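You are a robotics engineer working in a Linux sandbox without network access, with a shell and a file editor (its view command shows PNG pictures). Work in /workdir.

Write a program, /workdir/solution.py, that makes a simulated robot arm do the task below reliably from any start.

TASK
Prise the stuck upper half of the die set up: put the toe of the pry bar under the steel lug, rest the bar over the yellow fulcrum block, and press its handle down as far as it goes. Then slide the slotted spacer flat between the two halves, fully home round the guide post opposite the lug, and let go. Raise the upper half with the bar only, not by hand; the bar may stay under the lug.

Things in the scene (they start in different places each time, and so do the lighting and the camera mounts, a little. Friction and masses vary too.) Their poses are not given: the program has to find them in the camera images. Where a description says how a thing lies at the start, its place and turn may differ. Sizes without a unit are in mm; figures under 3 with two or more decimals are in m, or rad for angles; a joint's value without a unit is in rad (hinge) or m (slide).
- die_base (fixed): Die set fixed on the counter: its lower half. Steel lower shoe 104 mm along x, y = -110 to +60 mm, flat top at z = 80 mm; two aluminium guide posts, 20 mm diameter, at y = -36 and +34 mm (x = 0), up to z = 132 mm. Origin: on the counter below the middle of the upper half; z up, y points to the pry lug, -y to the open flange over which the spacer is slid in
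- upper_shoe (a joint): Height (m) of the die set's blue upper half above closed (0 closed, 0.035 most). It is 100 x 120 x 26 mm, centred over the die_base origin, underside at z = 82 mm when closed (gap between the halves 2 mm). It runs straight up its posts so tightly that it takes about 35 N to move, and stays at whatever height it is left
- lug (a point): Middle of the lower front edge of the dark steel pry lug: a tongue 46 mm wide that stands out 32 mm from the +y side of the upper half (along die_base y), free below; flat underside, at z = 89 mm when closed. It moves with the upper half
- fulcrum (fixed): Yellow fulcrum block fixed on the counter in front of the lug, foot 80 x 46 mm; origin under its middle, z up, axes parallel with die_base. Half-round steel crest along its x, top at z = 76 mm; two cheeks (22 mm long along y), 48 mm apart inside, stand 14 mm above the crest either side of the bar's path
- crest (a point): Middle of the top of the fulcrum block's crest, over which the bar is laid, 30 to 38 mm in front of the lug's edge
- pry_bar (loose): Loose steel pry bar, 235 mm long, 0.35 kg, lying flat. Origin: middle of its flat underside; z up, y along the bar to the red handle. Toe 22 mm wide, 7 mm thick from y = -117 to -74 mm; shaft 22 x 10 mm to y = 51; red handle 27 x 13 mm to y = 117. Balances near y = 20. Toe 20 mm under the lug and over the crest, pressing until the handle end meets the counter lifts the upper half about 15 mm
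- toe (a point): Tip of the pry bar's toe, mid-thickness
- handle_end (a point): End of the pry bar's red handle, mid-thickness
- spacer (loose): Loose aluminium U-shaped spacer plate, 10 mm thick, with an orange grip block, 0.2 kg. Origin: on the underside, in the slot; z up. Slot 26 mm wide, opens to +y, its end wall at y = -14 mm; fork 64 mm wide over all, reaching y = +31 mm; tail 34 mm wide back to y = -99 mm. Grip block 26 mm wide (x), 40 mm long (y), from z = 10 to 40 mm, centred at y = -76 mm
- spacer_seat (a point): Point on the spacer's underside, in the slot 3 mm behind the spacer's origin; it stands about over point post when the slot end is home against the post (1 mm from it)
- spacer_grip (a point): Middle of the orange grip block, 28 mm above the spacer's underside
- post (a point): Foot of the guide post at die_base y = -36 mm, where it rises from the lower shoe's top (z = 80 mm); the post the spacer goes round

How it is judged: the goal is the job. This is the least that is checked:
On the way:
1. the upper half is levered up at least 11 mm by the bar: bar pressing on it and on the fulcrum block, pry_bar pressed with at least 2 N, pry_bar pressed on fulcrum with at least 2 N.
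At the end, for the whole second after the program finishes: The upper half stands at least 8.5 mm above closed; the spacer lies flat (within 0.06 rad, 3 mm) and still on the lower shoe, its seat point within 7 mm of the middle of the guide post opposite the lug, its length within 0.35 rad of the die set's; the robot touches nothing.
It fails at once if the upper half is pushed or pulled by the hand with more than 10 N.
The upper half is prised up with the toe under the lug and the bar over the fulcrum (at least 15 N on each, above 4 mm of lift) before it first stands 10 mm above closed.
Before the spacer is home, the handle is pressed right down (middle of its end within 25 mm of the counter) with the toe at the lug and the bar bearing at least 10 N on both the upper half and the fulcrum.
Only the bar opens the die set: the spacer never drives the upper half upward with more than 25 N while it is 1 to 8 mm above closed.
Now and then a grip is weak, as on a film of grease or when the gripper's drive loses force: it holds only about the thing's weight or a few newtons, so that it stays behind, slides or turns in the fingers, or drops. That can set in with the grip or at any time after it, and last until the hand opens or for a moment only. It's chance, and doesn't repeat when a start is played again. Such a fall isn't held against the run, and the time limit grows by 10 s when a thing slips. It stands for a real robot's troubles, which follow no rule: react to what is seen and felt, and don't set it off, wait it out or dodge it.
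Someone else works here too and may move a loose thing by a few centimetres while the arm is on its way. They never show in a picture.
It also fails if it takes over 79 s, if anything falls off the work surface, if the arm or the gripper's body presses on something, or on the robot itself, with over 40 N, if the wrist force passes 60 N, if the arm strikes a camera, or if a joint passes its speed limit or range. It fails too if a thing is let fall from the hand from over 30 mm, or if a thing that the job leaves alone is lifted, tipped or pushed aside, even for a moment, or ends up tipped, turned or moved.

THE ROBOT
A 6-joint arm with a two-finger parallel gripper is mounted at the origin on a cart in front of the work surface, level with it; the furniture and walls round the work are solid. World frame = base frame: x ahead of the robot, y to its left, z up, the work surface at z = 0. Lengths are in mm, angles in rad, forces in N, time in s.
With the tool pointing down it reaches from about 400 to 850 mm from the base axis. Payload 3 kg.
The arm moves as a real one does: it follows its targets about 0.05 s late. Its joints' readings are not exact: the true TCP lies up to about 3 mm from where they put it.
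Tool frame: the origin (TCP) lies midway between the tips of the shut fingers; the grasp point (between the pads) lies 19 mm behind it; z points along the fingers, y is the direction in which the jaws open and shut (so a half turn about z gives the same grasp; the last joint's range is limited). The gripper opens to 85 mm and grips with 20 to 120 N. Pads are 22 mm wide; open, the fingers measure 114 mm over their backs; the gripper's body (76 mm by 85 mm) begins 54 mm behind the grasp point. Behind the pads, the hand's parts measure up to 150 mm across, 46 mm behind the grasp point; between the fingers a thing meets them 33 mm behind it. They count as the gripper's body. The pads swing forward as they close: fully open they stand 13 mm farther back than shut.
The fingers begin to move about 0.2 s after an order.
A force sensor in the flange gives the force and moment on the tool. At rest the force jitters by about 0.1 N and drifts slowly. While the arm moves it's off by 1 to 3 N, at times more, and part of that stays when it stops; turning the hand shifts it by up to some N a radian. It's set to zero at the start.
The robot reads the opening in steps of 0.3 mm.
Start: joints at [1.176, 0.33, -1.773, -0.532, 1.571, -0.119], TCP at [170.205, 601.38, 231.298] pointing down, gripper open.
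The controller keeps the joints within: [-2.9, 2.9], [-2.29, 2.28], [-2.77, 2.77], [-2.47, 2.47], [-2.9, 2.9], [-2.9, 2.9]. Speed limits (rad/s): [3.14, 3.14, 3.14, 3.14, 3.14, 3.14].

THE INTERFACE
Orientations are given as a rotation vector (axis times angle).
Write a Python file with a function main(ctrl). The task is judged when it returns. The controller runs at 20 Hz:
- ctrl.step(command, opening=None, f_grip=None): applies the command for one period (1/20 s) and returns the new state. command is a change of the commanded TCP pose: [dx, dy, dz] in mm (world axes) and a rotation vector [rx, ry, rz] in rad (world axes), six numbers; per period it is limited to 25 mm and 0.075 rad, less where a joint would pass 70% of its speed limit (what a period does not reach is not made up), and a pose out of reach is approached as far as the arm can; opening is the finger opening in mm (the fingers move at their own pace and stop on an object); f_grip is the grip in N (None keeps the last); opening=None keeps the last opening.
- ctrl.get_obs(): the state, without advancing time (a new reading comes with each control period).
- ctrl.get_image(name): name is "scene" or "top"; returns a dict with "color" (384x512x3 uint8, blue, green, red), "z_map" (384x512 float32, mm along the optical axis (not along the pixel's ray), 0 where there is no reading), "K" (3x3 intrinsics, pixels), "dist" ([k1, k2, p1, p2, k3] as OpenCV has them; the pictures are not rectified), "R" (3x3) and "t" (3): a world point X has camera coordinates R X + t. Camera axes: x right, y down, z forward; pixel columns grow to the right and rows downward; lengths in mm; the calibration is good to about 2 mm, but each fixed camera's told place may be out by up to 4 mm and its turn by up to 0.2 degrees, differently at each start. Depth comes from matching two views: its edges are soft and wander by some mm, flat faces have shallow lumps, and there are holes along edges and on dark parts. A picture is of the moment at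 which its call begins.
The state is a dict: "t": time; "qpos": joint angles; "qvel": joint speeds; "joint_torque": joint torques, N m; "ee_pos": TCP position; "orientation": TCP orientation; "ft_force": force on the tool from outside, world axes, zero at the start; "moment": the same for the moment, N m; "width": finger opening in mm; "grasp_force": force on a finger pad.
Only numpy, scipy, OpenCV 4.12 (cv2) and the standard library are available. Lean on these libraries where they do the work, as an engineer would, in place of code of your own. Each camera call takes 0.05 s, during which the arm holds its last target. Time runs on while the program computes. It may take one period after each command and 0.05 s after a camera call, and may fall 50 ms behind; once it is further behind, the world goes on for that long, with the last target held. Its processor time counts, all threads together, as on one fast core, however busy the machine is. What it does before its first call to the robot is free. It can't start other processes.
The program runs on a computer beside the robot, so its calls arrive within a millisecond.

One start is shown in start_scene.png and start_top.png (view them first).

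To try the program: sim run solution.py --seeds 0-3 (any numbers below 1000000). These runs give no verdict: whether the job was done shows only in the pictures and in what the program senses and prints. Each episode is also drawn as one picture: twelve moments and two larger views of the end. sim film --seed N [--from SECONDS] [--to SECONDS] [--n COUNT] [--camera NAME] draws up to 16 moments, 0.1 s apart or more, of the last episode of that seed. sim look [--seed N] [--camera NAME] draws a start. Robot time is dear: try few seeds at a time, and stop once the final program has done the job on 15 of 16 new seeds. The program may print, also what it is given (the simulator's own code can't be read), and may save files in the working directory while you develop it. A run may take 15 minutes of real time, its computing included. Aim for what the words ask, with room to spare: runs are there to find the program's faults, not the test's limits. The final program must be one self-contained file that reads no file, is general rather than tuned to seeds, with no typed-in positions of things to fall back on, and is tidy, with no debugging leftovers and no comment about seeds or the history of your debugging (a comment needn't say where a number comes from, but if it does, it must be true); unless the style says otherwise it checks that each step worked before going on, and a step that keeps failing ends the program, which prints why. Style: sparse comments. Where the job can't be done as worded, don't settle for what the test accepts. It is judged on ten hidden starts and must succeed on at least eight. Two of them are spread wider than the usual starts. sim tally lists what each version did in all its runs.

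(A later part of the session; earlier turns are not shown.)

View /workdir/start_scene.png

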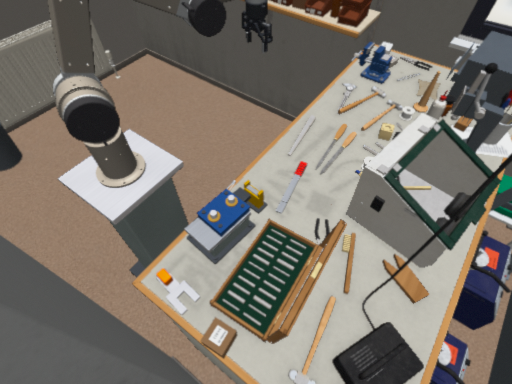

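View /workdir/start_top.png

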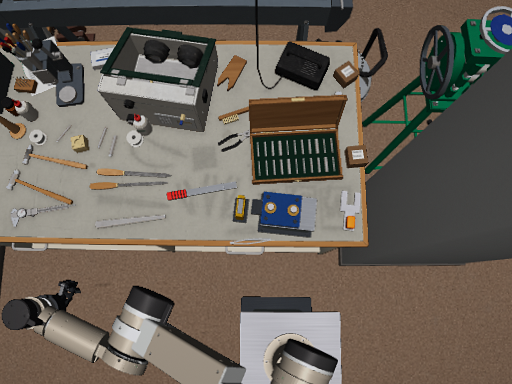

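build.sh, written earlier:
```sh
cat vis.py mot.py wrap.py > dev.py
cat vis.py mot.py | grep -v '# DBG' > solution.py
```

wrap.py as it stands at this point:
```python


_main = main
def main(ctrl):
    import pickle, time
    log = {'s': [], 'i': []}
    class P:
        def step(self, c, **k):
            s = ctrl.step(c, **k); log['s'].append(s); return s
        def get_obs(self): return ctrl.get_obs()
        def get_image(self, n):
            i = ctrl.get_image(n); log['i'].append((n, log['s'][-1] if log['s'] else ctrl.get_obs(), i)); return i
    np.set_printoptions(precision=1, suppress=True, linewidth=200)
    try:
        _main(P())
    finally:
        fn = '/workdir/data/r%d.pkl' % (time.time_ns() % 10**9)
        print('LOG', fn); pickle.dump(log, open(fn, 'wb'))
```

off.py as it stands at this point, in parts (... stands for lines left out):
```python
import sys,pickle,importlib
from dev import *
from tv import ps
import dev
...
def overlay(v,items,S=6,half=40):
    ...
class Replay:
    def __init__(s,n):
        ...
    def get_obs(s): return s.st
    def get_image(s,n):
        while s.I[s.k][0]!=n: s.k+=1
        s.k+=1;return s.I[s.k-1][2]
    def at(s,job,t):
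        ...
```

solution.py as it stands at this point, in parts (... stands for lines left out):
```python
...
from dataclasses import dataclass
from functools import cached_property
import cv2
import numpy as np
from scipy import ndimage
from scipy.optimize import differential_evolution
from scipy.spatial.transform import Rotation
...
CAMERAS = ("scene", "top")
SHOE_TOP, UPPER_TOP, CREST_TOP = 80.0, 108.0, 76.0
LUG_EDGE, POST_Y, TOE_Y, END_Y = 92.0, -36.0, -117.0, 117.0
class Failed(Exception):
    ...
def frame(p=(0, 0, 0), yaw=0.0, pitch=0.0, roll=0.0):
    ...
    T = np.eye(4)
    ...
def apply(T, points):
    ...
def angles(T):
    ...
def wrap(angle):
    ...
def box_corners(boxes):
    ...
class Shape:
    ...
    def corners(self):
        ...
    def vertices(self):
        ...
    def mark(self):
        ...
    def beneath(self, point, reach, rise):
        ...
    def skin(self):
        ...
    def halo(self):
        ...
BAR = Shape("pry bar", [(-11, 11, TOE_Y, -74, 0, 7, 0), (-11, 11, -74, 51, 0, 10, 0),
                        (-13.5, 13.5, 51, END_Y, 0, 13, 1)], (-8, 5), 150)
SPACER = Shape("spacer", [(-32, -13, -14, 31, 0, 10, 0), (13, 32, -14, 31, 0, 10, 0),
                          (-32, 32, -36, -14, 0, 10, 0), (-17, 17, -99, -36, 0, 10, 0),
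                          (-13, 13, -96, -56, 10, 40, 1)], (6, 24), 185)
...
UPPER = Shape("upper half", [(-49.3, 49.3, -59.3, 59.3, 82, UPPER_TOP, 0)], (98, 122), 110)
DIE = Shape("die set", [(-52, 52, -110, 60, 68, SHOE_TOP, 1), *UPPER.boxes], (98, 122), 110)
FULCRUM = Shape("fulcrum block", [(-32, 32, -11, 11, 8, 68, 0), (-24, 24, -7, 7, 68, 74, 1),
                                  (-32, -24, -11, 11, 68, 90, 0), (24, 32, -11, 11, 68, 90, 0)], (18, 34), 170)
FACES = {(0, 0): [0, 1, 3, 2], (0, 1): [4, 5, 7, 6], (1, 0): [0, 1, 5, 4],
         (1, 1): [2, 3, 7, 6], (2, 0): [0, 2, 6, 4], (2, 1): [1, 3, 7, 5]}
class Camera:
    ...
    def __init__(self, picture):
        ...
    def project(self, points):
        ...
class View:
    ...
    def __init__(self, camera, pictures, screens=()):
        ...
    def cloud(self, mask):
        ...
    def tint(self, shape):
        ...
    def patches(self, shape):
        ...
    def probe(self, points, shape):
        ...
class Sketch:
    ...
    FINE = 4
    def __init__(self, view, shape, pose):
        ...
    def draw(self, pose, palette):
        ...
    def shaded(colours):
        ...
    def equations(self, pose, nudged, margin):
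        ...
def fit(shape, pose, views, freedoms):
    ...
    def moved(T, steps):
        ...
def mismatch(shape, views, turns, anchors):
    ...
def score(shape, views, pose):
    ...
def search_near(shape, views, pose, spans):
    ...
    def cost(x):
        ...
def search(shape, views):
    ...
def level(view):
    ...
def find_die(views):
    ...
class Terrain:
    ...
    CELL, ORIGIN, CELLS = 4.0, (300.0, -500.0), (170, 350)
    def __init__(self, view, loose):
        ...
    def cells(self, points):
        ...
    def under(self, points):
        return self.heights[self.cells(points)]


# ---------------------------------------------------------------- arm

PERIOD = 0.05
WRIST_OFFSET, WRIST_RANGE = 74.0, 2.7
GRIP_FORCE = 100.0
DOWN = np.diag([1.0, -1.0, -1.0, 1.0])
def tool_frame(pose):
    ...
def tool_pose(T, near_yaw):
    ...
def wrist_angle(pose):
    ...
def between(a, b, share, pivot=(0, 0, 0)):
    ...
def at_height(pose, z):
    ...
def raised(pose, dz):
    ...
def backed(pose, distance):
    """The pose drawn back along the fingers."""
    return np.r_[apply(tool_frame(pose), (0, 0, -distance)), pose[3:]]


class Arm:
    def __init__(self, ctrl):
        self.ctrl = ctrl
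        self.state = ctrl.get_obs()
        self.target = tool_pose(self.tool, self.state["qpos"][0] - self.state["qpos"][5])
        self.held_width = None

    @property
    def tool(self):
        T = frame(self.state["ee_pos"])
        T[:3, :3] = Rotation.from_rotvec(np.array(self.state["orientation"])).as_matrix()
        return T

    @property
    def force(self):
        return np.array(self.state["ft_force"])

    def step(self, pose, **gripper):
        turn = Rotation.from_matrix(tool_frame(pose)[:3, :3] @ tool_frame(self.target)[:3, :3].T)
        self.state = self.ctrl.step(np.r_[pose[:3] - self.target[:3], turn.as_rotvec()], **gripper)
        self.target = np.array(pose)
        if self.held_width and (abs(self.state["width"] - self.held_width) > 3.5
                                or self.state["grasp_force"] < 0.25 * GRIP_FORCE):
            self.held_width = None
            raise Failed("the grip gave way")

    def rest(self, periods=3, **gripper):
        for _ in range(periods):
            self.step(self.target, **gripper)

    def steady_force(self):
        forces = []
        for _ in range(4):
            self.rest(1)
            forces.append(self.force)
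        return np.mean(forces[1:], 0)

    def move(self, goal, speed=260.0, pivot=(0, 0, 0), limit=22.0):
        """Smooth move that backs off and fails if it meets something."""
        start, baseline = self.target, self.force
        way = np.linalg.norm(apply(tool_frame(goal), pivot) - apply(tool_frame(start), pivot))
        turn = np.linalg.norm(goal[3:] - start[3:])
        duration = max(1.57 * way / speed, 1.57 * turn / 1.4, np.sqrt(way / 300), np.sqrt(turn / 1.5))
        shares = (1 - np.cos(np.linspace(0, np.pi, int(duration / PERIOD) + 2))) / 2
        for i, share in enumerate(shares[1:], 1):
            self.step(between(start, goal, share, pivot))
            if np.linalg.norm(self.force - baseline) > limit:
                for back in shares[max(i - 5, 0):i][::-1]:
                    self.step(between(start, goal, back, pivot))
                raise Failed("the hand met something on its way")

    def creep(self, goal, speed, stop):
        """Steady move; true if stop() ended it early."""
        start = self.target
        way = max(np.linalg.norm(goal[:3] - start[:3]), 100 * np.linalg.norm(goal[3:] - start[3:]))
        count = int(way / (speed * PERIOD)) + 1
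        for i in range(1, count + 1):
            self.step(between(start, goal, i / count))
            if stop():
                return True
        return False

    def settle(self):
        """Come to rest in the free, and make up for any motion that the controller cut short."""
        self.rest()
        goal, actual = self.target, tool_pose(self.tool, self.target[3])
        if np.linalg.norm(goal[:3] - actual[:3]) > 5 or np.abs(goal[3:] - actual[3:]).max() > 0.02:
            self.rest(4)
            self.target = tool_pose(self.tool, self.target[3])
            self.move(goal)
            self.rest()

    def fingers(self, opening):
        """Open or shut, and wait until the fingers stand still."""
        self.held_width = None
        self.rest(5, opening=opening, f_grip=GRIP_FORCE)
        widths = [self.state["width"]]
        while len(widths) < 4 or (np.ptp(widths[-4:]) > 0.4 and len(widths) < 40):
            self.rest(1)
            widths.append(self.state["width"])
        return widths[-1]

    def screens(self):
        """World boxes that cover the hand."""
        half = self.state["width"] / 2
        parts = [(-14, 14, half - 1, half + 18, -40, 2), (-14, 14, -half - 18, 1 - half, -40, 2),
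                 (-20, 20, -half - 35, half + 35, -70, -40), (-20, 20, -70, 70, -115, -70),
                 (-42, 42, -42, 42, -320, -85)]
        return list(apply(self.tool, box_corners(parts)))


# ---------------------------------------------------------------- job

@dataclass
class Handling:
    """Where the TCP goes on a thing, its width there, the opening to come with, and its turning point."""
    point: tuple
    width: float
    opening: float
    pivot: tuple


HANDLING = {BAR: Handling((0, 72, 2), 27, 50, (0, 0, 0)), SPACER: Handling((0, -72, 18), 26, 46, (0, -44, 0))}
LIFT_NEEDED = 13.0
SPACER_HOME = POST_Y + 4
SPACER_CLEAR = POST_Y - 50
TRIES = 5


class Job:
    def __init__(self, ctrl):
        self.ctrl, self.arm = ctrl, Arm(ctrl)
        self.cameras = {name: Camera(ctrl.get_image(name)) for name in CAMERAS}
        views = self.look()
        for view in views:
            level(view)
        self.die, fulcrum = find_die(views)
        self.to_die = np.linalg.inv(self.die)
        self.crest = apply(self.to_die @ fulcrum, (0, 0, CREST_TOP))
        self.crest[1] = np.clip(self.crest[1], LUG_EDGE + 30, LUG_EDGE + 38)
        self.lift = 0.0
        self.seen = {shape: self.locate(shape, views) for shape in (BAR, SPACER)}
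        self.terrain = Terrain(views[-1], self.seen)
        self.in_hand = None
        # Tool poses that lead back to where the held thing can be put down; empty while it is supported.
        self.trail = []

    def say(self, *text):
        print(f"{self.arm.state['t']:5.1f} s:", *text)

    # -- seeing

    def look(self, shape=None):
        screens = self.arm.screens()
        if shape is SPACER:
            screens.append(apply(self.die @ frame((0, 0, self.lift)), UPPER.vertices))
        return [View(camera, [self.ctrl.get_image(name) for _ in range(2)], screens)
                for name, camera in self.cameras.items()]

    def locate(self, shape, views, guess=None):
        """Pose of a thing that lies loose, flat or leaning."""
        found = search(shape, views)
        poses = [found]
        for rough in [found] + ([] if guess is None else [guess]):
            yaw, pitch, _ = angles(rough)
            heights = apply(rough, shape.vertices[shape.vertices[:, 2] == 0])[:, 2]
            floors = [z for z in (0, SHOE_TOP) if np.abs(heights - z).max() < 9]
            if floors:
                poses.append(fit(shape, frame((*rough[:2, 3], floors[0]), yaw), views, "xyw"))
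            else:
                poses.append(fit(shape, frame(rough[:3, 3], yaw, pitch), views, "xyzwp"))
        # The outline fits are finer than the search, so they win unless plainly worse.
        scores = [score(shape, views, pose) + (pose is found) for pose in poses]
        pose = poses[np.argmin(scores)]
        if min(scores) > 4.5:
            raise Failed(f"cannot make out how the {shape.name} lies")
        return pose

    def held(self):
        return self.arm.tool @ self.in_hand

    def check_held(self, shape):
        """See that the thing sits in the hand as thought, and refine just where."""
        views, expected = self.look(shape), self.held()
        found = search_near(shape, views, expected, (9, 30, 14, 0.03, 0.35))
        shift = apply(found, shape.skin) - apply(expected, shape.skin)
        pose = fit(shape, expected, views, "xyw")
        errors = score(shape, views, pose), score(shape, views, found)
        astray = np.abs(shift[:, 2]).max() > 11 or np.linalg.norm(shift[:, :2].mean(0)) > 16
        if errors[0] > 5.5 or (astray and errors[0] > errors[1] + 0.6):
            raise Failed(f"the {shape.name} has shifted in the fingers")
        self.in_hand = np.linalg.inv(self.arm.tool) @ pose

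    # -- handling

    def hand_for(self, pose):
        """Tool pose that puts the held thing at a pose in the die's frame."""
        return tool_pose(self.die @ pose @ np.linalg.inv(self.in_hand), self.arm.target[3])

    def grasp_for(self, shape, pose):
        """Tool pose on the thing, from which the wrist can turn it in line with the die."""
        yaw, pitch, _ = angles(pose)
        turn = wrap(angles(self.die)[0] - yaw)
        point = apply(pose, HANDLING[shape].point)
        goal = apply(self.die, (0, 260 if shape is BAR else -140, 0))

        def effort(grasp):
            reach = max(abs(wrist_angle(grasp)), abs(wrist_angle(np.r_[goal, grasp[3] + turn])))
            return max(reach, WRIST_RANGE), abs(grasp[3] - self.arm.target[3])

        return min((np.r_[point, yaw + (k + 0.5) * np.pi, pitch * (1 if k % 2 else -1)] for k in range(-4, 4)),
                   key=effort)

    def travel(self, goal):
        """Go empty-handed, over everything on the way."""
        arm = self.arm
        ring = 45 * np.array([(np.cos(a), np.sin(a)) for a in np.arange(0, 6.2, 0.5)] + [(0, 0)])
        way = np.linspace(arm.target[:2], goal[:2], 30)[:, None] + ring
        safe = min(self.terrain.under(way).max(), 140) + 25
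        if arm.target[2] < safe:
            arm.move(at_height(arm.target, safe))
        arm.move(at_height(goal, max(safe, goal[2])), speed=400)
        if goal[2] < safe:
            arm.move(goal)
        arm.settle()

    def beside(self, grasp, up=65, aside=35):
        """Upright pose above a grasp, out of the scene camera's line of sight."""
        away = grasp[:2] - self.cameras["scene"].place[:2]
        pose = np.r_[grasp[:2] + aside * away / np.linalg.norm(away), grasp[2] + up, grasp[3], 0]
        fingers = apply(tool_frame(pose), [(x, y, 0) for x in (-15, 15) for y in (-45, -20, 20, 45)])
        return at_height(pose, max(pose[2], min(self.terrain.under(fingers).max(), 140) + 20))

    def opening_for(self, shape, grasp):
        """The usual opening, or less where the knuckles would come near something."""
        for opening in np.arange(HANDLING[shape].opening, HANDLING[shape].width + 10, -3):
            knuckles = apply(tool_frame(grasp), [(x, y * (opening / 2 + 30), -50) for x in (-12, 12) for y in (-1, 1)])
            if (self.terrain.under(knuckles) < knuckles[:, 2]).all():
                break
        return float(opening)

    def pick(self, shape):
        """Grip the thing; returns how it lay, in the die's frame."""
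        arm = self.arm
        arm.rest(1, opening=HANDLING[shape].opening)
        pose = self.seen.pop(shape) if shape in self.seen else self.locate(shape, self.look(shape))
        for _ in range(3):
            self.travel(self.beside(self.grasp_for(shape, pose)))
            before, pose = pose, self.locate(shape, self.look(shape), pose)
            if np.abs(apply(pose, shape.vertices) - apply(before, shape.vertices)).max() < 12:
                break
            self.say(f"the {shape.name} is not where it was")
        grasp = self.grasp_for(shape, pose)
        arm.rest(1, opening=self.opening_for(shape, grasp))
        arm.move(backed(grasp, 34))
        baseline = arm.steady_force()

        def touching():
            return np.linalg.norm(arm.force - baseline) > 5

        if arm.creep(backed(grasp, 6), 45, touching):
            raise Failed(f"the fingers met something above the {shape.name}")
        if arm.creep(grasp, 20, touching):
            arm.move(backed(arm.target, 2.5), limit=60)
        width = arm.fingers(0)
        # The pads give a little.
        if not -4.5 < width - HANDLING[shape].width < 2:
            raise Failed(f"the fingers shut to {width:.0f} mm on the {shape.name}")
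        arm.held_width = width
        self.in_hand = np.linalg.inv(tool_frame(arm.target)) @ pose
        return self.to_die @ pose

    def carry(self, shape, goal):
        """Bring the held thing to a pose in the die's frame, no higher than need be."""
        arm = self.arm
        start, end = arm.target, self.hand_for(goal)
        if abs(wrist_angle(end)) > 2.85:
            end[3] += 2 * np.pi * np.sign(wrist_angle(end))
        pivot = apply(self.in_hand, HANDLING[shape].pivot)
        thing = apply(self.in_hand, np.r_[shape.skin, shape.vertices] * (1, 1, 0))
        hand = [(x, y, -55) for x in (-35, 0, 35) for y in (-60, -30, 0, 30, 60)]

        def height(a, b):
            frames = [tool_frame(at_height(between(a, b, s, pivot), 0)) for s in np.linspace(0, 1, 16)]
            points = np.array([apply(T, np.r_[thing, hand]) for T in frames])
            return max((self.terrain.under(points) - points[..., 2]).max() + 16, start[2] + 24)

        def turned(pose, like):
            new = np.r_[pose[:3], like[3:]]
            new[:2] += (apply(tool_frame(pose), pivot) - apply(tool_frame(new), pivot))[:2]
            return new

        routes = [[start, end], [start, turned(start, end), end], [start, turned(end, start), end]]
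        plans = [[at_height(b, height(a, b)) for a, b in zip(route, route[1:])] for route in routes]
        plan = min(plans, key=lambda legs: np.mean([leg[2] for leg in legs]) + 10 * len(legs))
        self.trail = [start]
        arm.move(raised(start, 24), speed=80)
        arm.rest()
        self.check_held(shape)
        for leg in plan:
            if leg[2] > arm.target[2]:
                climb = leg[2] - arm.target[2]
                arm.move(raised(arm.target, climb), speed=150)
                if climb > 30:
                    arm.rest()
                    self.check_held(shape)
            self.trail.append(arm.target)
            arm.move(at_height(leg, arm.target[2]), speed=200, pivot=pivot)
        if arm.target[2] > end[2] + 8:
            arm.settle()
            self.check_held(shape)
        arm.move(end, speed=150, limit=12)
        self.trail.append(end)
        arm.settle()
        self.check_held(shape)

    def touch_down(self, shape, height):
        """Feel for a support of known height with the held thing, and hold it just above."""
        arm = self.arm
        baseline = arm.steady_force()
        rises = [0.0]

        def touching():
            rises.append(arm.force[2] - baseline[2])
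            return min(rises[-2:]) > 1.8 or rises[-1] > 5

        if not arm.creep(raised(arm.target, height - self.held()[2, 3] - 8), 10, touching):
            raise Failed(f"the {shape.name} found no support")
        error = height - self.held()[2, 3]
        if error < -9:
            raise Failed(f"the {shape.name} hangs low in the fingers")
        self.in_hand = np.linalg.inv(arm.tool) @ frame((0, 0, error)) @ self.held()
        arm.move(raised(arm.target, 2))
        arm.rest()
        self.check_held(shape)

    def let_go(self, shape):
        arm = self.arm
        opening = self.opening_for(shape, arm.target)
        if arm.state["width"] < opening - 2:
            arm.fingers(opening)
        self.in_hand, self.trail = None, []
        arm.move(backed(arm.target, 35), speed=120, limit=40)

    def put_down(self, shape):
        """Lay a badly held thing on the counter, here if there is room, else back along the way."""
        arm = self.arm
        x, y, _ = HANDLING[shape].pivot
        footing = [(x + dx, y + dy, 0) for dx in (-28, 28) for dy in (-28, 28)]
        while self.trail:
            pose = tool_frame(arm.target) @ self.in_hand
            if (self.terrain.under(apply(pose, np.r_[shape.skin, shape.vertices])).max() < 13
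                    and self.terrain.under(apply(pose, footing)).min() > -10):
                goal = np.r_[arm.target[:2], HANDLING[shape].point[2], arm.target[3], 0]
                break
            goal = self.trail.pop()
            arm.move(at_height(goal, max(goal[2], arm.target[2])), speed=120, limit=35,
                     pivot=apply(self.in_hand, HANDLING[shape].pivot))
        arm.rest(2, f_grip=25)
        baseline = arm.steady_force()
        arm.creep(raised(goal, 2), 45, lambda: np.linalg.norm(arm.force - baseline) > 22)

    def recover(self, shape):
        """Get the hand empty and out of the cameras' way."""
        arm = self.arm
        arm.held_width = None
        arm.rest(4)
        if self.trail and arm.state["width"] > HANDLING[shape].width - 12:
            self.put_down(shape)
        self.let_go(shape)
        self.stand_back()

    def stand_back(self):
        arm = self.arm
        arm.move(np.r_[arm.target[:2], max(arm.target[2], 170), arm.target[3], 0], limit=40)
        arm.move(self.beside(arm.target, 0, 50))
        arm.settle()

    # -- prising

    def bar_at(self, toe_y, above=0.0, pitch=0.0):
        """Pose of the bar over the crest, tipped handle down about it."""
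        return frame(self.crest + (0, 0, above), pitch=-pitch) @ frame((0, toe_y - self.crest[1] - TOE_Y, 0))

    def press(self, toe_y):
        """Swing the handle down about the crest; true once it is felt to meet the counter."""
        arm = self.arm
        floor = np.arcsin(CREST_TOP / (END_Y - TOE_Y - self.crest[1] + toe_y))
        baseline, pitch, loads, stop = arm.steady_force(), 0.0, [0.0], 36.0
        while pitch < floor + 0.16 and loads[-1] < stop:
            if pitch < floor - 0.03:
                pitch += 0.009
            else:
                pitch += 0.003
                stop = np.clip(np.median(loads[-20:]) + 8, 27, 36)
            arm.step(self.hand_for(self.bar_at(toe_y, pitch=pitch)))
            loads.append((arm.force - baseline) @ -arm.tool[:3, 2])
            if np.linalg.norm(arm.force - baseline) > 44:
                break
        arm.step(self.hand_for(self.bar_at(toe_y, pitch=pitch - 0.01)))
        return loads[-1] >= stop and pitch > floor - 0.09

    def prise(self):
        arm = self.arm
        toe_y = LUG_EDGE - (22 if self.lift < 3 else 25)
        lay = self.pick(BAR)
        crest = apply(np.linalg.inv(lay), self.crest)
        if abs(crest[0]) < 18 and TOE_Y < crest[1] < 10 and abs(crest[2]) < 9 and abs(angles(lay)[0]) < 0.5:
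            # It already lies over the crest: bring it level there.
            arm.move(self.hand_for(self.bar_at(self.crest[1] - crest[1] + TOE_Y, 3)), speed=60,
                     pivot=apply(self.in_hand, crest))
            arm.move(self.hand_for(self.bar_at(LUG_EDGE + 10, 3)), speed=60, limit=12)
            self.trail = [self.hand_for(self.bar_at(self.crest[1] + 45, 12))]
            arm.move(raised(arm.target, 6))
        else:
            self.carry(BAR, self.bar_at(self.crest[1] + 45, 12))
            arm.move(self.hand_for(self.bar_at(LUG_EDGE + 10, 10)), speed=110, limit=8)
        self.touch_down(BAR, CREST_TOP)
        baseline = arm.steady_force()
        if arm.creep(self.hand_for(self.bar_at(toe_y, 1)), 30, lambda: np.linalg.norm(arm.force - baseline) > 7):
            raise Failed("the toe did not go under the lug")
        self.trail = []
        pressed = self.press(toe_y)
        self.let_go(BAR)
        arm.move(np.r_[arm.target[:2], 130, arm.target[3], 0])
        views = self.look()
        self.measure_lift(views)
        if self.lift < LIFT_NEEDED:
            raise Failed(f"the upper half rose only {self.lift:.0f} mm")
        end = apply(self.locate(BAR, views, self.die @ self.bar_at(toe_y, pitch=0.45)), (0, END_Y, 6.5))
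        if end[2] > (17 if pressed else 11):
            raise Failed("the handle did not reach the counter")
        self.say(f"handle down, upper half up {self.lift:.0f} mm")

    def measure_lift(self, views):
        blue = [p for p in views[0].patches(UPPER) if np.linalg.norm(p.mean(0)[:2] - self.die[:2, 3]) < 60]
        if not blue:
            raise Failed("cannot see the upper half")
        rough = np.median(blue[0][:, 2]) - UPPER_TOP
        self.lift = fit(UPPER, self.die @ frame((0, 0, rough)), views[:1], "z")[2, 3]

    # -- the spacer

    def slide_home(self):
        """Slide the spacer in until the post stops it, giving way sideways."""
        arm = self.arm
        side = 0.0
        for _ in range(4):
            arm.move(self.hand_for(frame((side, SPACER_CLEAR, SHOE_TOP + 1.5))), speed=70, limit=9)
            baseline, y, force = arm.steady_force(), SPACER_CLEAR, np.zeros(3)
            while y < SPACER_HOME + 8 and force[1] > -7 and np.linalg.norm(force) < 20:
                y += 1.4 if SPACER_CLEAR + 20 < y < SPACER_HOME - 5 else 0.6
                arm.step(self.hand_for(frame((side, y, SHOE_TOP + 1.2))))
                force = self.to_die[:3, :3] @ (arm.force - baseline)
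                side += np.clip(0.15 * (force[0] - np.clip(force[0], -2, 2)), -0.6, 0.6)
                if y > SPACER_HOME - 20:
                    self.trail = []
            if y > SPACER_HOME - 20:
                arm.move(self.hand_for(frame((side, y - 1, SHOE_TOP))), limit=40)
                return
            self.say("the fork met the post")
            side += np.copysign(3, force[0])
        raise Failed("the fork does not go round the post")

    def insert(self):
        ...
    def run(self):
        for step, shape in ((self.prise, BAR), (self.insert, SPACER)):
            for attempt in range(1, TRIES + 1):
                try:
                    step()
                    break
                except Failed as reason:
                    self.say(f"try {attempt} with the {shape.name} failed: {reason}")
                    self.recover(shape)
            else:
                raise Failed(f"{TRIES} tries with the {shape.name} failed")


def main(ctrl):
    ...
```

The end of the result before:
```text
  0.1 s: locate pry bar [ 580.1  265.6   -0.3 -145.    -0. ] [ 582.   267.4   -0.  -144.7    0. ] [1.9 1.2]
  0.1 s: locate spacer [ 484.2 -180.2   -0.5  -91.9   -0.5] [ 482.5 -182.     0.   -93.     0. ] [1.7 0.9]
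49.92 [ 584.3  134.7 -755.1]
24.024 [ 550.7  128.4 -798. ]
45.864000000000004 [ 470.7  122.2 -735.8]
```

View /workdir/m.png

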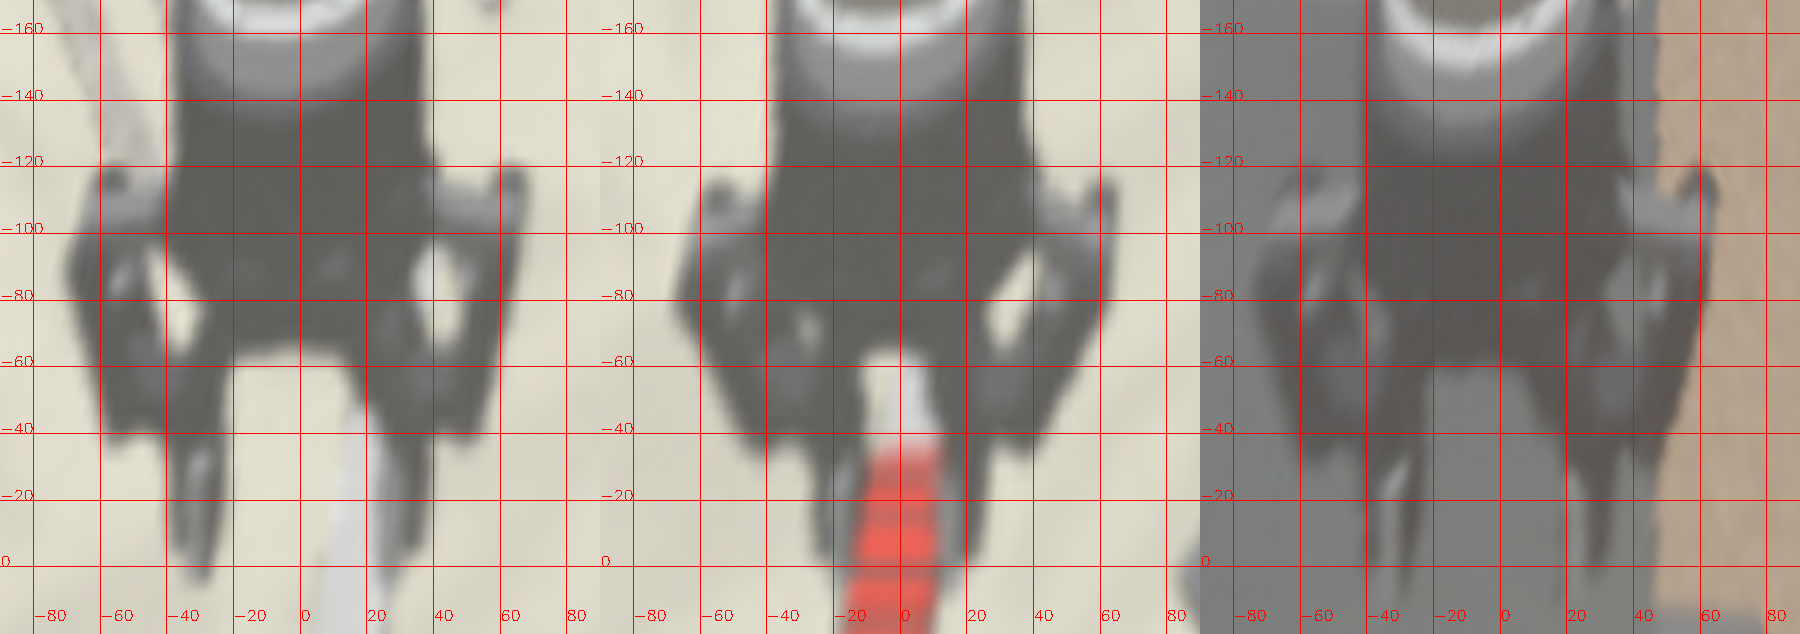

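```bash
cd /workdir; cat vis.py mot.py > probe.py; cat >> probe.py <<'E'

def main(ctrl):
    j=Job(ctrl);a=j.arm
    yaw=angles(j.die)[0]
    P=lambda d,z:np.r_[apply(j.die,(0,-110-d,z)),yaw,0]
    print(ps(j.to_die@j.seen[SPACER]))
    a.rest(1,opening=43);j.travel(P(70,120))
    for z,d0 in ((65,48),(38,62),(32,68),(27,70),(22,70),(17,70)):
        a.move(P(d0,max(z,a.target[2])));a.move(P(d0,z),speed=60,limit=8);b=a.steady_force()
        hit=a.creep(P(28,z),12,lambda:np.linalg.norm(a.force-b)>3.5)
        print(z,hit,(apply(j.to_die,a.tool[:3,3])+(0,110,0)).round(1),(a.force-b).round(1))
E
sim run probe.py --seeds 19
```

```text
seed 19: ran (18.37 s, 0.37 s of it while the program computed)
  peaks (forces smoothed over 0.04 s; joint_speed as a share of its limit): {'wrist_N': 12.02, 'joint_speed': 0.32}
  printed:
      0.0 s: locate pry bar [ 6.373e+02  2.660e+02 -1.000e-01  9.300e+00 -2.000e-01] [635.8 266.3   0.    9.5   0. ] [2.11 1.2 ]
      0.0 s: locate spacer [ 5.226e+02 -1.796e+02  5.000e-01 -6.570e+01  7.000e-01] [ 521.6 -181.4    0.   -63.5    0. ] [1.78 1.02]
    [  73.9 -260.    -0.   -56.     0. ]
    65 True [  0.1 -37.6  65.5] [-1.6 -8.4  0.5]
    38 True [ -0.  -42.6  38.3] [-0.1 -6.4  2.1]
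    32 True [  0.6 -52.5  32.9] [-0.6 -5.7  3.7]
    27 True [  1.  -56.8  27.8] [-1.3 -5.2  0.4]
    22 True [  0.3 -58.1  22.8] [-2.3 -9.7 -1.3]
    17 True [  0.7 -59.5  17.6] [ -2.7 -11.8   1.1]
seed 19 drawn, picture: /workdir/pics/film_15_19.png
1 run
```

```bash
cd /workdir; python3 - <<'E'
s=open('mot.py').read()
def rep(a,b):
    global s
    assert s.count(a)==1,(s.count(a),a)
    s=s.replace(a,b)
def block(a,b,new):
    global s
    i=s.index(a);j=s.index(b,i);s=s[:i]+new+s[j:]
rep('''        return self.heights[self.cells(points)]
''','''        return self.heights[self.cells(points)]

    def add(self, points):
        np.maximum.at(self.heights, self.cells(points), points[:, 2])
''')
rep('''        self.held_width = None

    @property
    def tool''','''        self.held_width = None
        self.free_force = self.force

    @property
    def tool''')
block("    def steady_force","    def move(",'''    def feel(self):
        """Note the force reading at rest in the free; it drifts too much to be taken as zero."""
        forces = []
        for _ in range(4):
            self.rest(1)
            forces.append(self.force)
        self.free_force = np.mean(forces[1:], 0)

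    @property
    def load(self):
        return self.force - self.free_force

    def meets(self, force):
        return lambda: np.linalg.norm(self.load) > force

''')
rep("            if np.linalg.norm(self.force - baseline) > limit:","            if min(np.linalg.norm(self.force - baseline), np.linalg.norm(self.load)) > limit:")
block("    def check_held","    # -- handling",'''    def check_held(self, shape):
        """See that the thing sits in the hand as thought, and refine just where."""
        views, expected = self.look(shape), self.held()
        found = search_near(shape, views, expected, (9, 30, 14, 0.03, 0.35))
        along = (np.linalg.inv(expected) @ found)[1, 3]
        poses = [fit(shape, expected @ frame((0, y, 0)), views, "xyw") for y in ((0, along) if abs(along) > 10 else (0,))]
        errors = [score(shape, views, pose) + 0.7 * i for i, pose in enumerate(poses)]
        pose, error = poses[np.argmin(errors)], min(errors)
        sag = np.abs((apply(found, shape.skin) - apply(expected, shape.skin))[:, 2]).max()
        self.say("held", shape.name, ps(self.to_die @ pose), ps(np.linalg.inv(expected) @ pose), "found", ps(np.linalg.inv(expected) @ found), round(sag, 1), np.round(errors, 2), round(score(shape, views, found), 1))  # DBG
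        if error > 5 or (error > 3 and sag > 9):
            raise Failed(f"the {shape.name} has shifted in the fingers")
        self.in_hand = np.linalg.inv(self.arm.tool) @ pose

''')
block("    def opening_for","    def carry(",'''    def cramped(self, grasp, opening):
        """Whether the knuckles would come near something."""
        knuckles = apply(tool_frame(grasp), [(x, side * (opening / 2 + 36), -50) for x in (-12, 12) for side in (-1, 1)])
        return (self.terrain.under(knuckles) > knuckles[:, 2]).any()

    def opening_for(self, shape, grasp):
        usual = HANDLING[shape].opening
        return usual - 7.0 * self.cramped(grasp, usual)

    def close_on(self, grasp, opening, width, near_counter=False):
        """Come down along the fingers and grip something of a known width."""
        arm = self.arm
        arm.rest(1, opening=opening)
        arm.move(backed(grasp, 30))
        arm.feel()
        if arm.creep(backed(grasp, 3), 32, arm.meets(4)):
            raise Failed("the fingers met something on their way down")
        if not near_counter:
            arm.creep(grasp, 20, arm.meets(4))
        elif arm.creep(backed(grasp, -11), 13, arm.meets(3)):
            # Leave room for the pads to swing forward.
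            self.say("counter", arm.tool[2, 3].round(1), arm.target[2].round(1))  # DBG
            arm.move(at_height(grasp, arm.tool[2, 3] + 6.5), limit=40)
        else:
            arm.move(grasp)
        shut = arm.fingers(0)
        self.say("grip", shut, round(arm.state["grasp_force"]), arm.load, arm.tool[2, 3].round(1))  # DBG
        # The pads give a little.
        if not -4.5 < shut - width < 2:
            raise Failed(f"the fingers shut to {shut:.0f} mm")
        arm.held_width = shut

    def make_room(self, pose):
        """Shift the spacer away from the die set, by the ends of its block, if the hand needs the room."""
        arm, grasp = self.arm, self.grasp_for(SPACER, pose)
        opening = HANDLING[SPACER].opening
        across = min((np.r_[apply(pose, (0, -76, 20)), grasp[3] + turn, 0] for turn in (-np.pi / 2, np.pi / 2)),
                     key=lambda p: abs(wrist_angle(p)))
        if pose[2, 3] > 5 or not self.cramped(grasp, opening) or self.cramped(across, 58):
            return pose
        away = np.r_[pose[:2, 0], 0, 0, 0] * np.sign(pose[:2, 0] @ (grasp[:2] - self.die[:2, 3]))
        distance = next((d for d in range(12, 40, 4) if not self.cramped(grasp + (d - 8) * away, opening)), 40)
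        self.say(f"shifting the spacer {distance} mm from the die set")
        arm.rest(1, opening=58)
        self.travel(raised(across, 45))
        self.close_on(across, 58, 40)
        arm.move(raised(across, 3))
        arm.move(raised(across + distance * away, 2), speed=60)
        arm.fingers(58)
        arm.move(raised(arm.target, 45), speed=150)
        arm.rest(1, opening=opening)
        return frame(distance * away[:3]) @ pose

    def approach(self, shape, pose):
        """Hover by the thing and look again, for it may have been moved meanwhile."""
        for _ in range(3):
            self.travel(self.beside(self.grasp_for(shape, pose)))
            before, pose = pose, self.locate(shape, self.look(shape), pose)
            if np.abs(apply(pose, shape.vertices) - apply(before, shape.vertices)).max() < 12:
                break
            self.say(f"the {shape.name} is not where it was")
        return pose

    def pick(self, shape):
        """Grip the thing; returns how it lay, in the die's frame."""
        arm = self.arm
        arm.rest(1, opening=HANDLING[shape].opening)
        pose = self.seen.pop(shape) if shape in self.seen else self.locate(shape, self.look(shape))
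        pose = self.approach(shape, pose)
        if shape is SPACER and (shifted := self.make_room(pose)) is not pose:
            pose = self.approach(shape, shifted)
        grasp = self.grasp_for(shape, pose)
        self.close_on(grasp, self.opening_for(shape, grasp), HANDLING[shape].width, grasp[2] < 4)
        self.in_hand = np.linalg.inv(arm.tool) @ pose
        return self.to_die @ pose

''')
rep("HANDLING = {BAR: Handling((0, 72, 2),","HANDLING = {BAR: Handling((0, 72, 2.5),")
block("        baseline = arm.steady_force()\n        rises","        if not arm.creep(raised(arm.target, height",'''        arm.feel()
        rises = [0.0]

        def touching():
            rises.append(arm.load[2])
            return min(rises[-2:]) > 1.8 or rises[-1] > 3.5

''')
rep('''        arm.move(raised(arm.target, 2))
        arm.rest()
''','''        arm.move(at_height(arm.target, arm.tool[2, 3] + 3))
        arm.rest()
''')
rep('''        baseline = arm.steady_force()
        arm.creep(raised(goal, 2), 45, lambda: np.linalg.norm(arm.force - baseline) > 22)
''','''        arm.feel()
        if arm.target[2] < goal[2] + 18 or not arm.creep(raised(goal, 18), 40, arm.meets(10)):
            arm.creep(raised(goal, 2), 16, arm.meets(10))
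''')
rep('''        baseline, pitch, loads, stop = arm.steady_force(), 0.0, [0.0], 36.0
''','''        pitch, loads, stop = 0.0, [0.0], 34.0
''')
rep("np.median(loads[-20:]) + 8, 27, 36)","np.median(loads[-20:]) + 7, 24, 34)")
rep("loads.append((arm.force - baseline) @","loads.append(arm.load @")
rep("if np.linalg.norm(arm.force - baseline) > 44:","if np.linalg.norm(arm.load) > 40:")
rep("return loads[-1] >= stop and pitch > floor - 0.09","return loads[-1] >= stop and abs(pitch - floor) < 0.07")
rep("true once it is felt to meet the counter.","true if it is felt to meet the counter where it should.")
rep('''        baseline = arm.steady_force()
        if arm.creep(self.hand_for(self.bar_at(toe_y, 1)), 30, lambda: np.linalg.norm(arm.force - baseline) > 7):
''','''        if arm.creep(self.hand_for(self.bar_at(toe_y, 1)), 30, arm.meets(8)):
''')
block("        arm.move(np.r_[arm.target[:2], 130","    # -- the spacer",'''        arm.move(np.r_[arm.target[:2], 130, arm.target[3], 0])
        self.measure_lift()
        if self.lift < LIFT_NEEDED:
            raise Failed(f"the upper half rose only {self.lift:.0f} mm")
        if not pressed:
            self.stand_back()
            end = apply(self.locate(BAR, self.look(), self.die @ self.bar_at(toe_y, pitch=0.45)), (0, END_Y, 6.5))
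            if end[2] > 14:
                raise Failed("the handle did not reach the counter")
        self.say(f"handle down, upper half up {self.lift:.0f} mm")

    def measure_lift(self):
        view = self.look()[0]
        blue = [p for p in view.patches(UPPER) if np.linalg.norm(p.mean(0)[:2] - self.die[:2, 3]) < 60]
        if not blue:
            raise Failed("cannot see the upper half")
        by_depth = np.median(blue[0][:, 2]) - UPPER_TOP
        by_outline = fit(UPPER, self.die @ frame((0, 0, by_depth)), [view], "z")[2, 3]
        self.lift = (by_depth + by_outline) / 2
        self.terrain.add(apply(self.die, [(x, y, UPPER_TOP + self.lift)
                                          for x in range(-57, 58, 3) for y in range(-66, 67, 3)]))
        self.say("lift", round(by_depth, 1), round(by_outline, 1))  # DBG

''')
block("        side = 0.0\n","            self.say(\"home\"",'''        side, z = 0.0, SHOE_TOP + min(2.5, (self.lift - 9) / 2)
        for _ in range(4):
            arm.move(self.hand_for(frame((side, SPACER_CLEAR, z))), speed=70, limit=15)
            arm.feel()
            y, force = SPACER_CLEAR, np.zeros(3)
            while y < SPACER_HOME + 8 and force[1] > -7 and np.linalg.norm(force) < 20:
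                y += 1.4 if SPACER_CLEAR + 20 < y < SPACER_HOME - 5 else 0.6
                arm.step(self.hand_for(frame((side, y, z))))
                force = self.to_die[:3, :3] @ arm.load
                side += np.clip(0.15 * (force[0] - np.clip(force[0], -2, 2)), -0.6, 0.6)
                if y > SPACER_HOME - 20:
                    self.trail = []
''')
rep("frame((side, y - 1, SHOE_TOP))), limit=40)","frame((side, y - 1.5, SHOE_TOP))), limit=40)")
rep('''                    self.say(f"try {attempt}''','''                    self.say(f"try {attempt}''')
open('mot.py','w').write(s)
s=open('wrap.py').read()
s=s.replace("log['i'].append((n, log['s'][-1] if log['s'] else ctrl.get_obs(), i)); return i","""st = log['s'][-1] if log['s'] else ctrl.get_obs()
            if not (log['i'] and log['i'][-1][0] == n): log['i'].append((n, st, i))
            return i""")
s=s.replace("        print('LOG', fn)","""        log['i'] = [(n, st, dict(i, z_map=(i['z_map'] * 10).astype('u2'))) for n, st, i in log['i'][:4] + log['i'][4:][-50:]]
        print('LOG', fn)""")
open('wrap.py','w').write(s)
s=open('off.py').read()
s=s.replace("""s.k+=1;return s.I[s.k-1][2]""","""i=s.I[s.k][2];return dict(i,z_map=i['z_map'].astype('f4')/10)""")
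open('off.py','w').write(s)
E
grep -n steady_force mot.py; sh build.sh; time sim run dev.py --seeds 1-4
```

```text
seed 1: ran (56.48 s, 1.32 s of it while the program computed)
  peaks (forces smoothed over 0.04 s; joint_speed as a share of its limit): {'wrist_N': 32.45, 'joint_speed': 0.69}
  printed:
      0.0 s: locate pry bar [578.4 277.7  -0.  179.3  -0.2] [577.3 280.7  -0.  179.2   0. ] [2.  1.1]
      0.0 s: locate spacer [ 448.  -195.2   -0.9   89.9    0.3] [ 449.7 -197.8    0.    91.8    0. ] [1.9 1.2]
      3.5 s: locate pry bar [575.3 279.3  -0.1 177.9  -1. ] [577.4 281.4   0.  179.    0. ] [577.4 281.8   0.  179.    0. ] [2.2 1.4 1.5]
      6.1 s: counter -2.1 -3.4
      6.8 s: grip 23.712 99 [5.  2.4 7.3] 6.0
      6.8 s: plan [28]
      7.5 s: held pry bar [123.6 274.8  23.1 171.6   0.1] [-0.9 -1.9  0.   0.2  0. ] found [-0.1  2.2 -1.  -0.8  0.4] 1.8 [1.7] 0.9
     11.9 s: held pry bar [ -2.3 290.1  87.3   0.8  -0.1] [-1.   4.9  0.   0.6  0. ] found [-1.1  8.5 -1.2  0.3  1. ] 3.2 [1.5] 0.9
     14.8 s: touch 2.6 [0.9 1.  1.1 1.8 2.3 2.1]
     15.1 s: held pry bar [  0.3 219.3  77.4  -0.2  -0.1] [ 0.5  0.5  0.  -0.2 -0. ] found [ 1.4  2.3 -3.1 -0.9 -0.4] 3.9 [1.9] 0.9
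     19.3 s: press 0.45 0.438 [ 0.  1.  1.  2.  1.  1.  3. 13. 18. 17. 16. 18. 17. 17. 18. 18. 17. 18. 18. 18. 18. 18. 18. 18. 17. 18. 18. 17. 18. 30.]
     20.9 s: lift 14.8 15.2
     20.9 s: handle down, upper half up 15 mm
     23.9 s: locate spacer [ 448.8 -202.5    0.2   95.6    1. ] [ 449.5 -197.8    0.    92.2    0. ] [ 449.7 -197.8    0.    92.1    0. ] [2.  1.4 1.4]
     26.6 s: grip 24.024 97 [-4.8  0.9  8.8] 18.9
     26.6 s: plan [89, 129]
     27.2 s: held spacer [ -67.1 -183.1   24.2   86.2   -0. ] [ 2.4  1.4  0.   1.8 -0. ] found [  7.  -19.6 -29.3  -1.6 -16.6] 36.9 [2.5 3. ] 1.6
     28.1 s: held spacer [ -69.3 -180.    69.6   85.1    0.3] [ 1.4 -0.6  0.  -1.1 -0. ] found [ 1.8 -6.9 -4.1 -0.6 -1.6] 4.8 [2.1] 1.7
     29.3 s: held spacer [ -44.7 -147.7  109.7   85.5    0.3] [-1.   0.4 -0.   0.3  0. ] found [  1.6  -5.8 -12.5   1.4  -3.7] 14.2 [2.2] 1.7
     31.4 s: held spacer [   0.7 -106.8  111.6    1.1   -0.1] [-3.3  3.1  0.  -0.1 -0. ] found [-7.8 -0.2 -3.4  1.2  2.9] 8.0 [2.] 1.0
     32.0 s: held spacer [   0.2 -107.1   91.5    1.    -0.2] [0.1 0.9 0.  0.1 0. ] found [-2.5  1.5 -2.9  0.7  2.1] 6.2 [2.2] 1.1
     33.5 s: touch 0.2 [ 0.2  0.4  0.2 -0.1  1.2  3.8]
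     33.8 s: held spacer [  -1.1 -106.8   81.     1.2    0. ] [ 0.2 -0.6  0.   0.1 -0. ] found [-0.6  2.8 -2.1 -1.2  0.9] 3.4 [1.9] 1.1
     37.9 s: home -30.8 0.0 [ -2.  -11.    0.4]
     39.7 s: locate spacer [506.3 -35.3  80.    0.9   1.2] [505.6 -36.   80.    0.1   0. ] [497.5 -37.8  80.    6.8   0. ] [2.  1.2 1.4]
     39.7 s: try 1 with the spacer failed: the spacer lies 10 mm from its seat
     42.2 s: locate spacer [504.7 -34.2  79.5   3.1   0.1] [497.6 -37.4  80.    6.7   0. ] [497.7 -37.2  80.    6.6   0. ] [2.  1.3 1.3]
     45.0 s: grip 24.024 97 [-15.2   2.9  21.2] 98.8
     48.3 s: touch 0.0 [0.9 0.9 0.9 1.1 1.  4.9]
     48.6 s: held spacer [   0.3 -111.4   81.3    0.1    0. ] [ 0.9  0.2  0.   0.1 -0. ] found [-1.9  0.7 -1.8  0.9  2.7] 6.1 [1.6] 1.0
     52.9 s: home -30.2 0.0 [-0.2 -7.8  0.2]
     54.7 s: locate spacer [502.2 -36.3  79.6   2.6   1. ] [495.6 -37.8  80.    8.2   0. ] [495.4 -37.5  80.    8.3   0. ] [2.  1.3 1.3]
     54.7 s: spacer home, 0.5 mm from the post's middle and 0.01 rad off line
    LOG /workdir/data/r910113331.pkl
seed 2: ran (40.92 s, 0.87 s of it while the program computed)
  peaks (forces smoothed over 0.04 s; joint_speed as a share of its limit): {'wrist_N': 33.92, 'joint_speed': 0.41}; upsets: ['pry_bar was moved 19 mm at 2.2 s']
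  printed:
      0.0 s: locate pry bar [ 542.9  319.6    0.6 -107.8    0.1] [ 543.2  323.4    0.  -108.5    0. ] [2.1 1.4]
      0.0 s: locate spacer [ 410.  -211.2   -1.4   86.2   -0.1] [ 410.7 -211.3    0.    85.9    0. ] [1.7 1. ]
      3.5 s: locate pry bar [ 560.8  311.2    0.9 -109.7   -0.5] [ 559.5  315.     0.  -108.5    0. ] [ 558.8  315.1    0.  -108.4    0. ] [1.9 1.6 1.7]
      3.5 s: the pry bar is not where it was
      4.2 s: locate pry bar [ 559.   311.7    0.6 -109.2   -0.1] [ 559.1  315.1    0.  -108.3    0. ] [ 559.2  315.2    0.  -108.3    0. ] [2.  1.3 1.3]
      6.7 s: counter -2.0 -3.4
      7.4 s: grip 23.712 98 [ 0.7 -4.5  2.1] 6.3
      7.4 s: plan [29]
      8.1 s: held pry bar [ 53.6 365.1  23.4 -99.3  -0.2] [-3.  -1.9  0.   2.1  0. ] found [-1.1  4.  -1.4 -0.2  0.6] 2.7 [1.6] 1.0
     11.1 s: held pry bar [ -2.  295.2  87.9   2.    0. ] [ 2.4  7.4 -0.  -0.1 -0. ] found [ 2.9  8.2 -1.6 -0.4  1.1] 3.7 [1.7] 1.0
     13.9 s: touch 1.2 [1.5 1.4 1.5 1.4 2.  2.2]
     14.2 s: held pry bar [ -0.3 219.8  77.3  -0.4   0. ] [ 0.2  1.1 -0.  -0.4 -0. ] found [-0.5  2.6 -1.7  1.3  0. ] 1.8 [1.2] 0.8
     18.8 s: press 0.48 0.447 [ 0.  2.  2.  2.  2.  3.  1.  9. 19. 19. 19. 19. 19. 20. 20. 18. 19. 20. 21. 19. 21. 20. 20. 21. 19. 21. 21. 21. 21. 21. 20. 20. 20. 31.]
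     20.5 s: lift 16.5 18.0
     20.5 s: handle down, upper half up 17 mm
     23.4 s: locate spacer [480.  -13.5  81.2 -16.8  -7.3] [482.1 -10.3  69.9  -2.3 -15.7] [ 410.7 -211.4   -0.    85.7    0. ] [2.1 2.1 1.7]
     26.1 s: grip 24.024 97 [-9.7  2.9 16.1] 19.0
     26.1 s: plan [95, 126]
     26.8 s: held spacer [ -28.3 -175.9   24.1   94.2   -0. ] [ 3.   1.2 -0.   1.6  0. ] found [  6.   -6.  -15.3   1.5  -8.7] 19.2 [1.9] 1.8
     27.7 s: held spacer [ -30.5 -176.6   76.3   95.7    0.3] [-2.  -0.4  0.   1.4  0. ] found [  4.3  -8.6 -12.   -0.7  -7.4] 15.4 [2.3] 1.7
     28.7 s: held spacer [ -45.8 -157.   107.1   96.6    0.1] [-0.9  0.4  0.   0.9  0. ] found [ 7.  -7.2 -9.  -0.8 -5. ] 11.2 [2.2] 1.7
     30.9 s: held spacer [  -0.7 -105.8  107.7    1.3    0. ] [-1.8  3.6  0.  -2.8 -0. ] found [-5.4  0.8 -2.2 -1.2 -0.7] 2.5 [1.5] 1.2
     31.5 s: held spacer [  -1.4 -107.1   91.6    1.1   -0.2] [-0.3  0.5  0.  -0.  -0. ] found [-2.5  3.2 -2.5 -1.   1.2] 4.4 [1.8] 0.9
     33.0 s: touch 0.3 [ 0.3  0.4 -0.3  0.2  2.   4.9]
     33.3 s: held spacer [  -3.2 -106.7   81.4    1.3   -0. ] [ 0.3 -0.2  0.   0.2 -0. ] found [ 0.2  3.9 -2.9  1.1  1.2] 4.8 [1.5] 1.2
     37.3 s: home -31.4 0.0 [-1.5 -8.   2.3]
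     39.2 s: locate spacer [466.  -72.5  79.3 -10.3   1. ] [472.7 -74.4  80.  -19.8   0. ] [455.4 -70.6  80.   -6.3   0. ] [2.1 2.  1.6]
     39.2 s: spacer home, 0.7 mm from the post's middle and 0.01 rad off line
    LOG /workdir/data/r784781793.pkl
seed 3: ran (43.17 s, 1.02 s of it while the program computed)
  peaks (forces smoothed over 0.04 s; joint_speed as a share of its limit): {'wrist_N': 28.28, 'joint_speed': 0.42}; upsets: ['pry_bar was moved 25 mm at 2.0 s']
  printed:
      0.0 s: locate pry bar [ 594.2  335.1    0.1 -123.2   -0.5] [ 595.4  336.     0.  -123.8    0. ] [2.  1.2]
      0.0 s: locate spacer [ 456.2 -209.1    1.6  179.3    0.5] [ 458.4 -209.3    0.  -179.1    0. ] [1.8 1.1]
      3.8 s: locate pry bar [ 584.9  354.9    0.1 -124.5    0.2] [ 583.   357.4    0.  -123.6    0. ] [ 585.   356.     0.  -123.7    0. ] [2.2 1.3 1.3]
      3.8 s: the pry bar is not where it was
      4.6 s: locate pry bar [ 579.9  353.     0.4 -123.3   -0.2] [ 581.9  358.     0.  -123.6    0. ] [ 582.   357.9    0.  -123.6    0. ] [2.1 1.4 1.4]
      7.1 s: counter -1.9 -3.4
      7.8 s: grip 23.712 99 [2.8 0.5 0.3] 6.3
      7.8 s: plan [32]
      8.5 s: held pry bar [ 121.8  309.6   23.4 -124.3   -0.1] [ 0.1 -1.9 -0.   0.7  0. ] found [ 3.5  0.1 -2.8  0.3  1.6] 5.8 [2.2] 1.1
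     12.1 s: held pry bar [ -3.3 286.   87.8   0.5   0.1] [-2.5  0.8  0.  -0.2 -0. ] found [-4.5  2.6 -2.9  0.   1.1] 5.0 [2.4] 1.1
     14.6 s: touch -0.8 [1.1 1.3 1.6 1.3 2.  2.3]
     14.9 s: held pry bar [ -0.6 221.5  77.1  -0.1   0. ] [-0.4  2.8  0.  -0.1 -0. ] found [ 3.4  6.6 -1.5 -0.9  0.4] 2.3 [1.4] 1.0
     19.5 s: press 0.471 0.439 [ 0.  1.  0.  1.  1.  1.  1.  1. 14. 17. 17. 18. 17. 18. 19. 17. 18. 18. 18. 18. 18. 19. 18. 18. 18. 18. 18. 19. 18. 18. 19. 19. 20.]
     21.2 s: lift 16.0 17.2
     21.2 s: handle down, upper half up 17 mm
     24.2 s: locate spacer [ 456.3 -208.7    0.8  175.6   -0.3] [ 458.5 -209.3    0.  -179.     0. ] [ 458.6 -209.3    0.  -179.     0. ] [1.7 0.9 0.9]
     26.9 s: grip 24.024 98 [-2.5  0.3  8.3] 18.8
     26.9 s: plan [55, 118]
     27.5 s: held spacer [ -11.3 -255.    24.2  179.3    0. ] [-0.8 -0.2 -0.  -0.3  0. ] found [ 0.6 -5.1  1.   0.2 -1.8] 3.8 [1.2] 0.9
     32.4 s: held spacer [ -13.2 -165.6   98.6   -0.3   -0. ] [ 1.7  0.3 -0.  -0.  -0. ] found [ 0.3  0.1 -0.8 -0.4 -2. ] 2.4 [1.3] 0.9
     33.1 s: held spacer [   0.6 -112.8   99.4   -0.7   -0.1] [-0.8  0.8  0.  -0.2 -0. ] found [-0.  -0.7 -1.1 -0.1 -0. ] 1.1 [1.4] 1.2
     33.7 s: held spacer [   0.8 -111.8   90.8   -0.4   -0.2] [ 0.2 -0.4 -0.   0.1  0. ] found [ 0.3 -1.1 -0.9  0.4  1.6] 3.4 [1.3] 1.0
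     35.2 s: touch 0.6 [ 0.  -0.1 -0.1  0.5  3.4  6. ]
     35.5 s: held spacer [  -0.4 -110.9   81.4   -0.8    0.1] [ 0.2 -0.2  0.  -0.4  0. ] found [-0.7  0.2 -1.4 -0.1  1.8] 4.3 [1.1] 0.9
     39.6 s: home -31.4 0.0 [-1.4 -7.2  2.2]
     41.5 s: locate spacer [464.9  12.4  81.7   5.5   2. ] [466.8  12.2  80.    1.8   0. ] [466.7  12.1  80.    1.9   0. ] [2.  1.5 1.5]
     41.5 s: spacer home, 1.1 mm from the post's middle and 0.01 rad off line
    LOG /workdir/data/r502725994.pkl
seed 4: ran (40.98 s, 0.68 s of it while the program computed)
  peaks (forces smoothed over 0.04 s; joint_speed as a share of its limit): {'wrist_N': 28.3, 'joint_speed': 0.44}
  printed:
      0.0 s: locate pry bar [ 564.3  277.6    0.  -140.7   -0.5] [ 567.7  280.7    0.  -142.     0. ] [1.9 1.1]
      0.0 s: locate spacer [ 498.9 -177.4    0.1  -62.7    0.7] [ 497.3 -176.2    0.   -60.     0. ] [1.8 1.1]
      4.0 s: locate pry bar [ 567.4  283.5    0.2 -141.6   -1.1] [ 567.6  280.9    0.  -142.2    0. ] [ 567.6  280.9    0.  -142.2    0. ] [2.1 1.6 1.6]
      6.4 s: counter -2.1 -3.4
      7.2 s: grip 23.712 98 [-0.5 -0.4  0.4] 6.1
      7.2 s: plan [28]
      7.8 s: held pry bar [  76.6  261.2   23.3 -145.8   -0.1] [ 0.4 -1.6 -0.  -0.2 -0. ] found [ 2.7  1.5 -1.3  0.8  1.3] 3.8 [1.6] 1.2
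     11.8 s: held pry bar [ -5.9 291.3  88.    0.5  -0. ] [-5.5  4.4  0.   0.7  0. ] found [-2.9  9.7 -2.1 -1.4  1.1] 4.2 [2.1] 1.0
     14.4 s: touch 1.0 [1.1 1.4 1.1 1.3 2.3 2.3]
     14.7 s: held pry bar [ -0.7 220.5  77.1  -0.1   0. ] [-0.3  1.8 -0.  -0.1 -0. ] found [-0.8  4.5 -1.3  0.8  0. ] 1.4 [1.5] 0.9
     19.3 s: press 0.468 0.444 [ 0.  1.  0.  1.  3.  1.  3.  9. 18. 19. 19. 19. 20. 20. 19. 20. 19. 20. 20. 20. 20. 20. 19. 20. 21. 20. 20. 21. 21. 21. 20. 21. 28.]
     21.0 s: lift 16.4 16.6
     21.0 s: handle down, upper half up 17 mm
     24.2 s: locate spacer [ 497.9 -175.2   -0.8  -61.6   -0.5] [ 497.2 -176.2    0.   -60.     0. ] [ 497.1 -176.3    0.   -60.     0. ] [1.8 1.  1. ]
     26.8 s: grip 24.024 97 [-8.3  3.6 13.2] 19.0
     26.8 s: plan [60, 122]
     27.5 s: held spacer [ -19.5 -190.4   24.1  -64.5    0. ] [-2.  -0.5  0.  -1.  -0. ] found [-2.8  0.9 -0.3  0.2 -2.3] 3.3 [1.1] 0.9
     30.0 s: held spacer [ -60.3 -162.7  102.5   -1.8    0.1] [ 1.3  4.7  0.  -0.8  0. ] found [-0.7  5.8 -0.8  0.3  1.3] 2.8 [1.3] 1.0
     31.0 s: held spacer [  -0.6 -107.6  104.9   -1.3    0. ] [-0.4 -0.4  0.   0.4  0. ] found [-1.9  0.7 -1.3 -0.7 -0.1] 1.4 [1.8] 1.2
     31.6 s: held spacer [  -0.3 -107.7   90.    -1.5    0.1] [-0.4  0.2 -0.  -0.1  0. ] found [-1.5 -1.  -0.8 -0.7  2.4] 4.6 [1.4] 1.1
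     33.1 s: touch 0.2 [ 0.3 -0.1  0.2  0.1  0.5  3.6]
     33.4 s: held spacer [  -1.8 -107.4   81.1   -1.6    0.2] [ 0.3 -0.2  0.  -0.   0. ] found [-0.2  0.1 -1.3  0.5  3.4] 6.7 [1.4] 1.0
     37.5 s: home -31.4 0.0 [-1.  -8.8  0.2]
     39.3 s: locate spacer [511.4 -13.8  81.3   1.4   1.7] [507.8 -16.   80.    3.3   0. ] [507.3 -16.6  80.    3.7   0. ] [2.  1.5 1.6]
     39.3 s: spacer home, 1.9 mm from the post's middle and -0.00 rad off line
    LOG /workdir/data/r825358688.pkl
seed 1 drawn, picture: /workdir/pics/film_19_1.png
seed 2 drawn, picture: /workdir/pics/film_19_2.png
seed 3 drawn, picture: /workdir/pics/film_19_3.png
seed 4 drawn, picture: /workdir/pics/film_19_4.png
4 run

real	1m34.710s
user	0m0.035s
sys	0m0.004s
```

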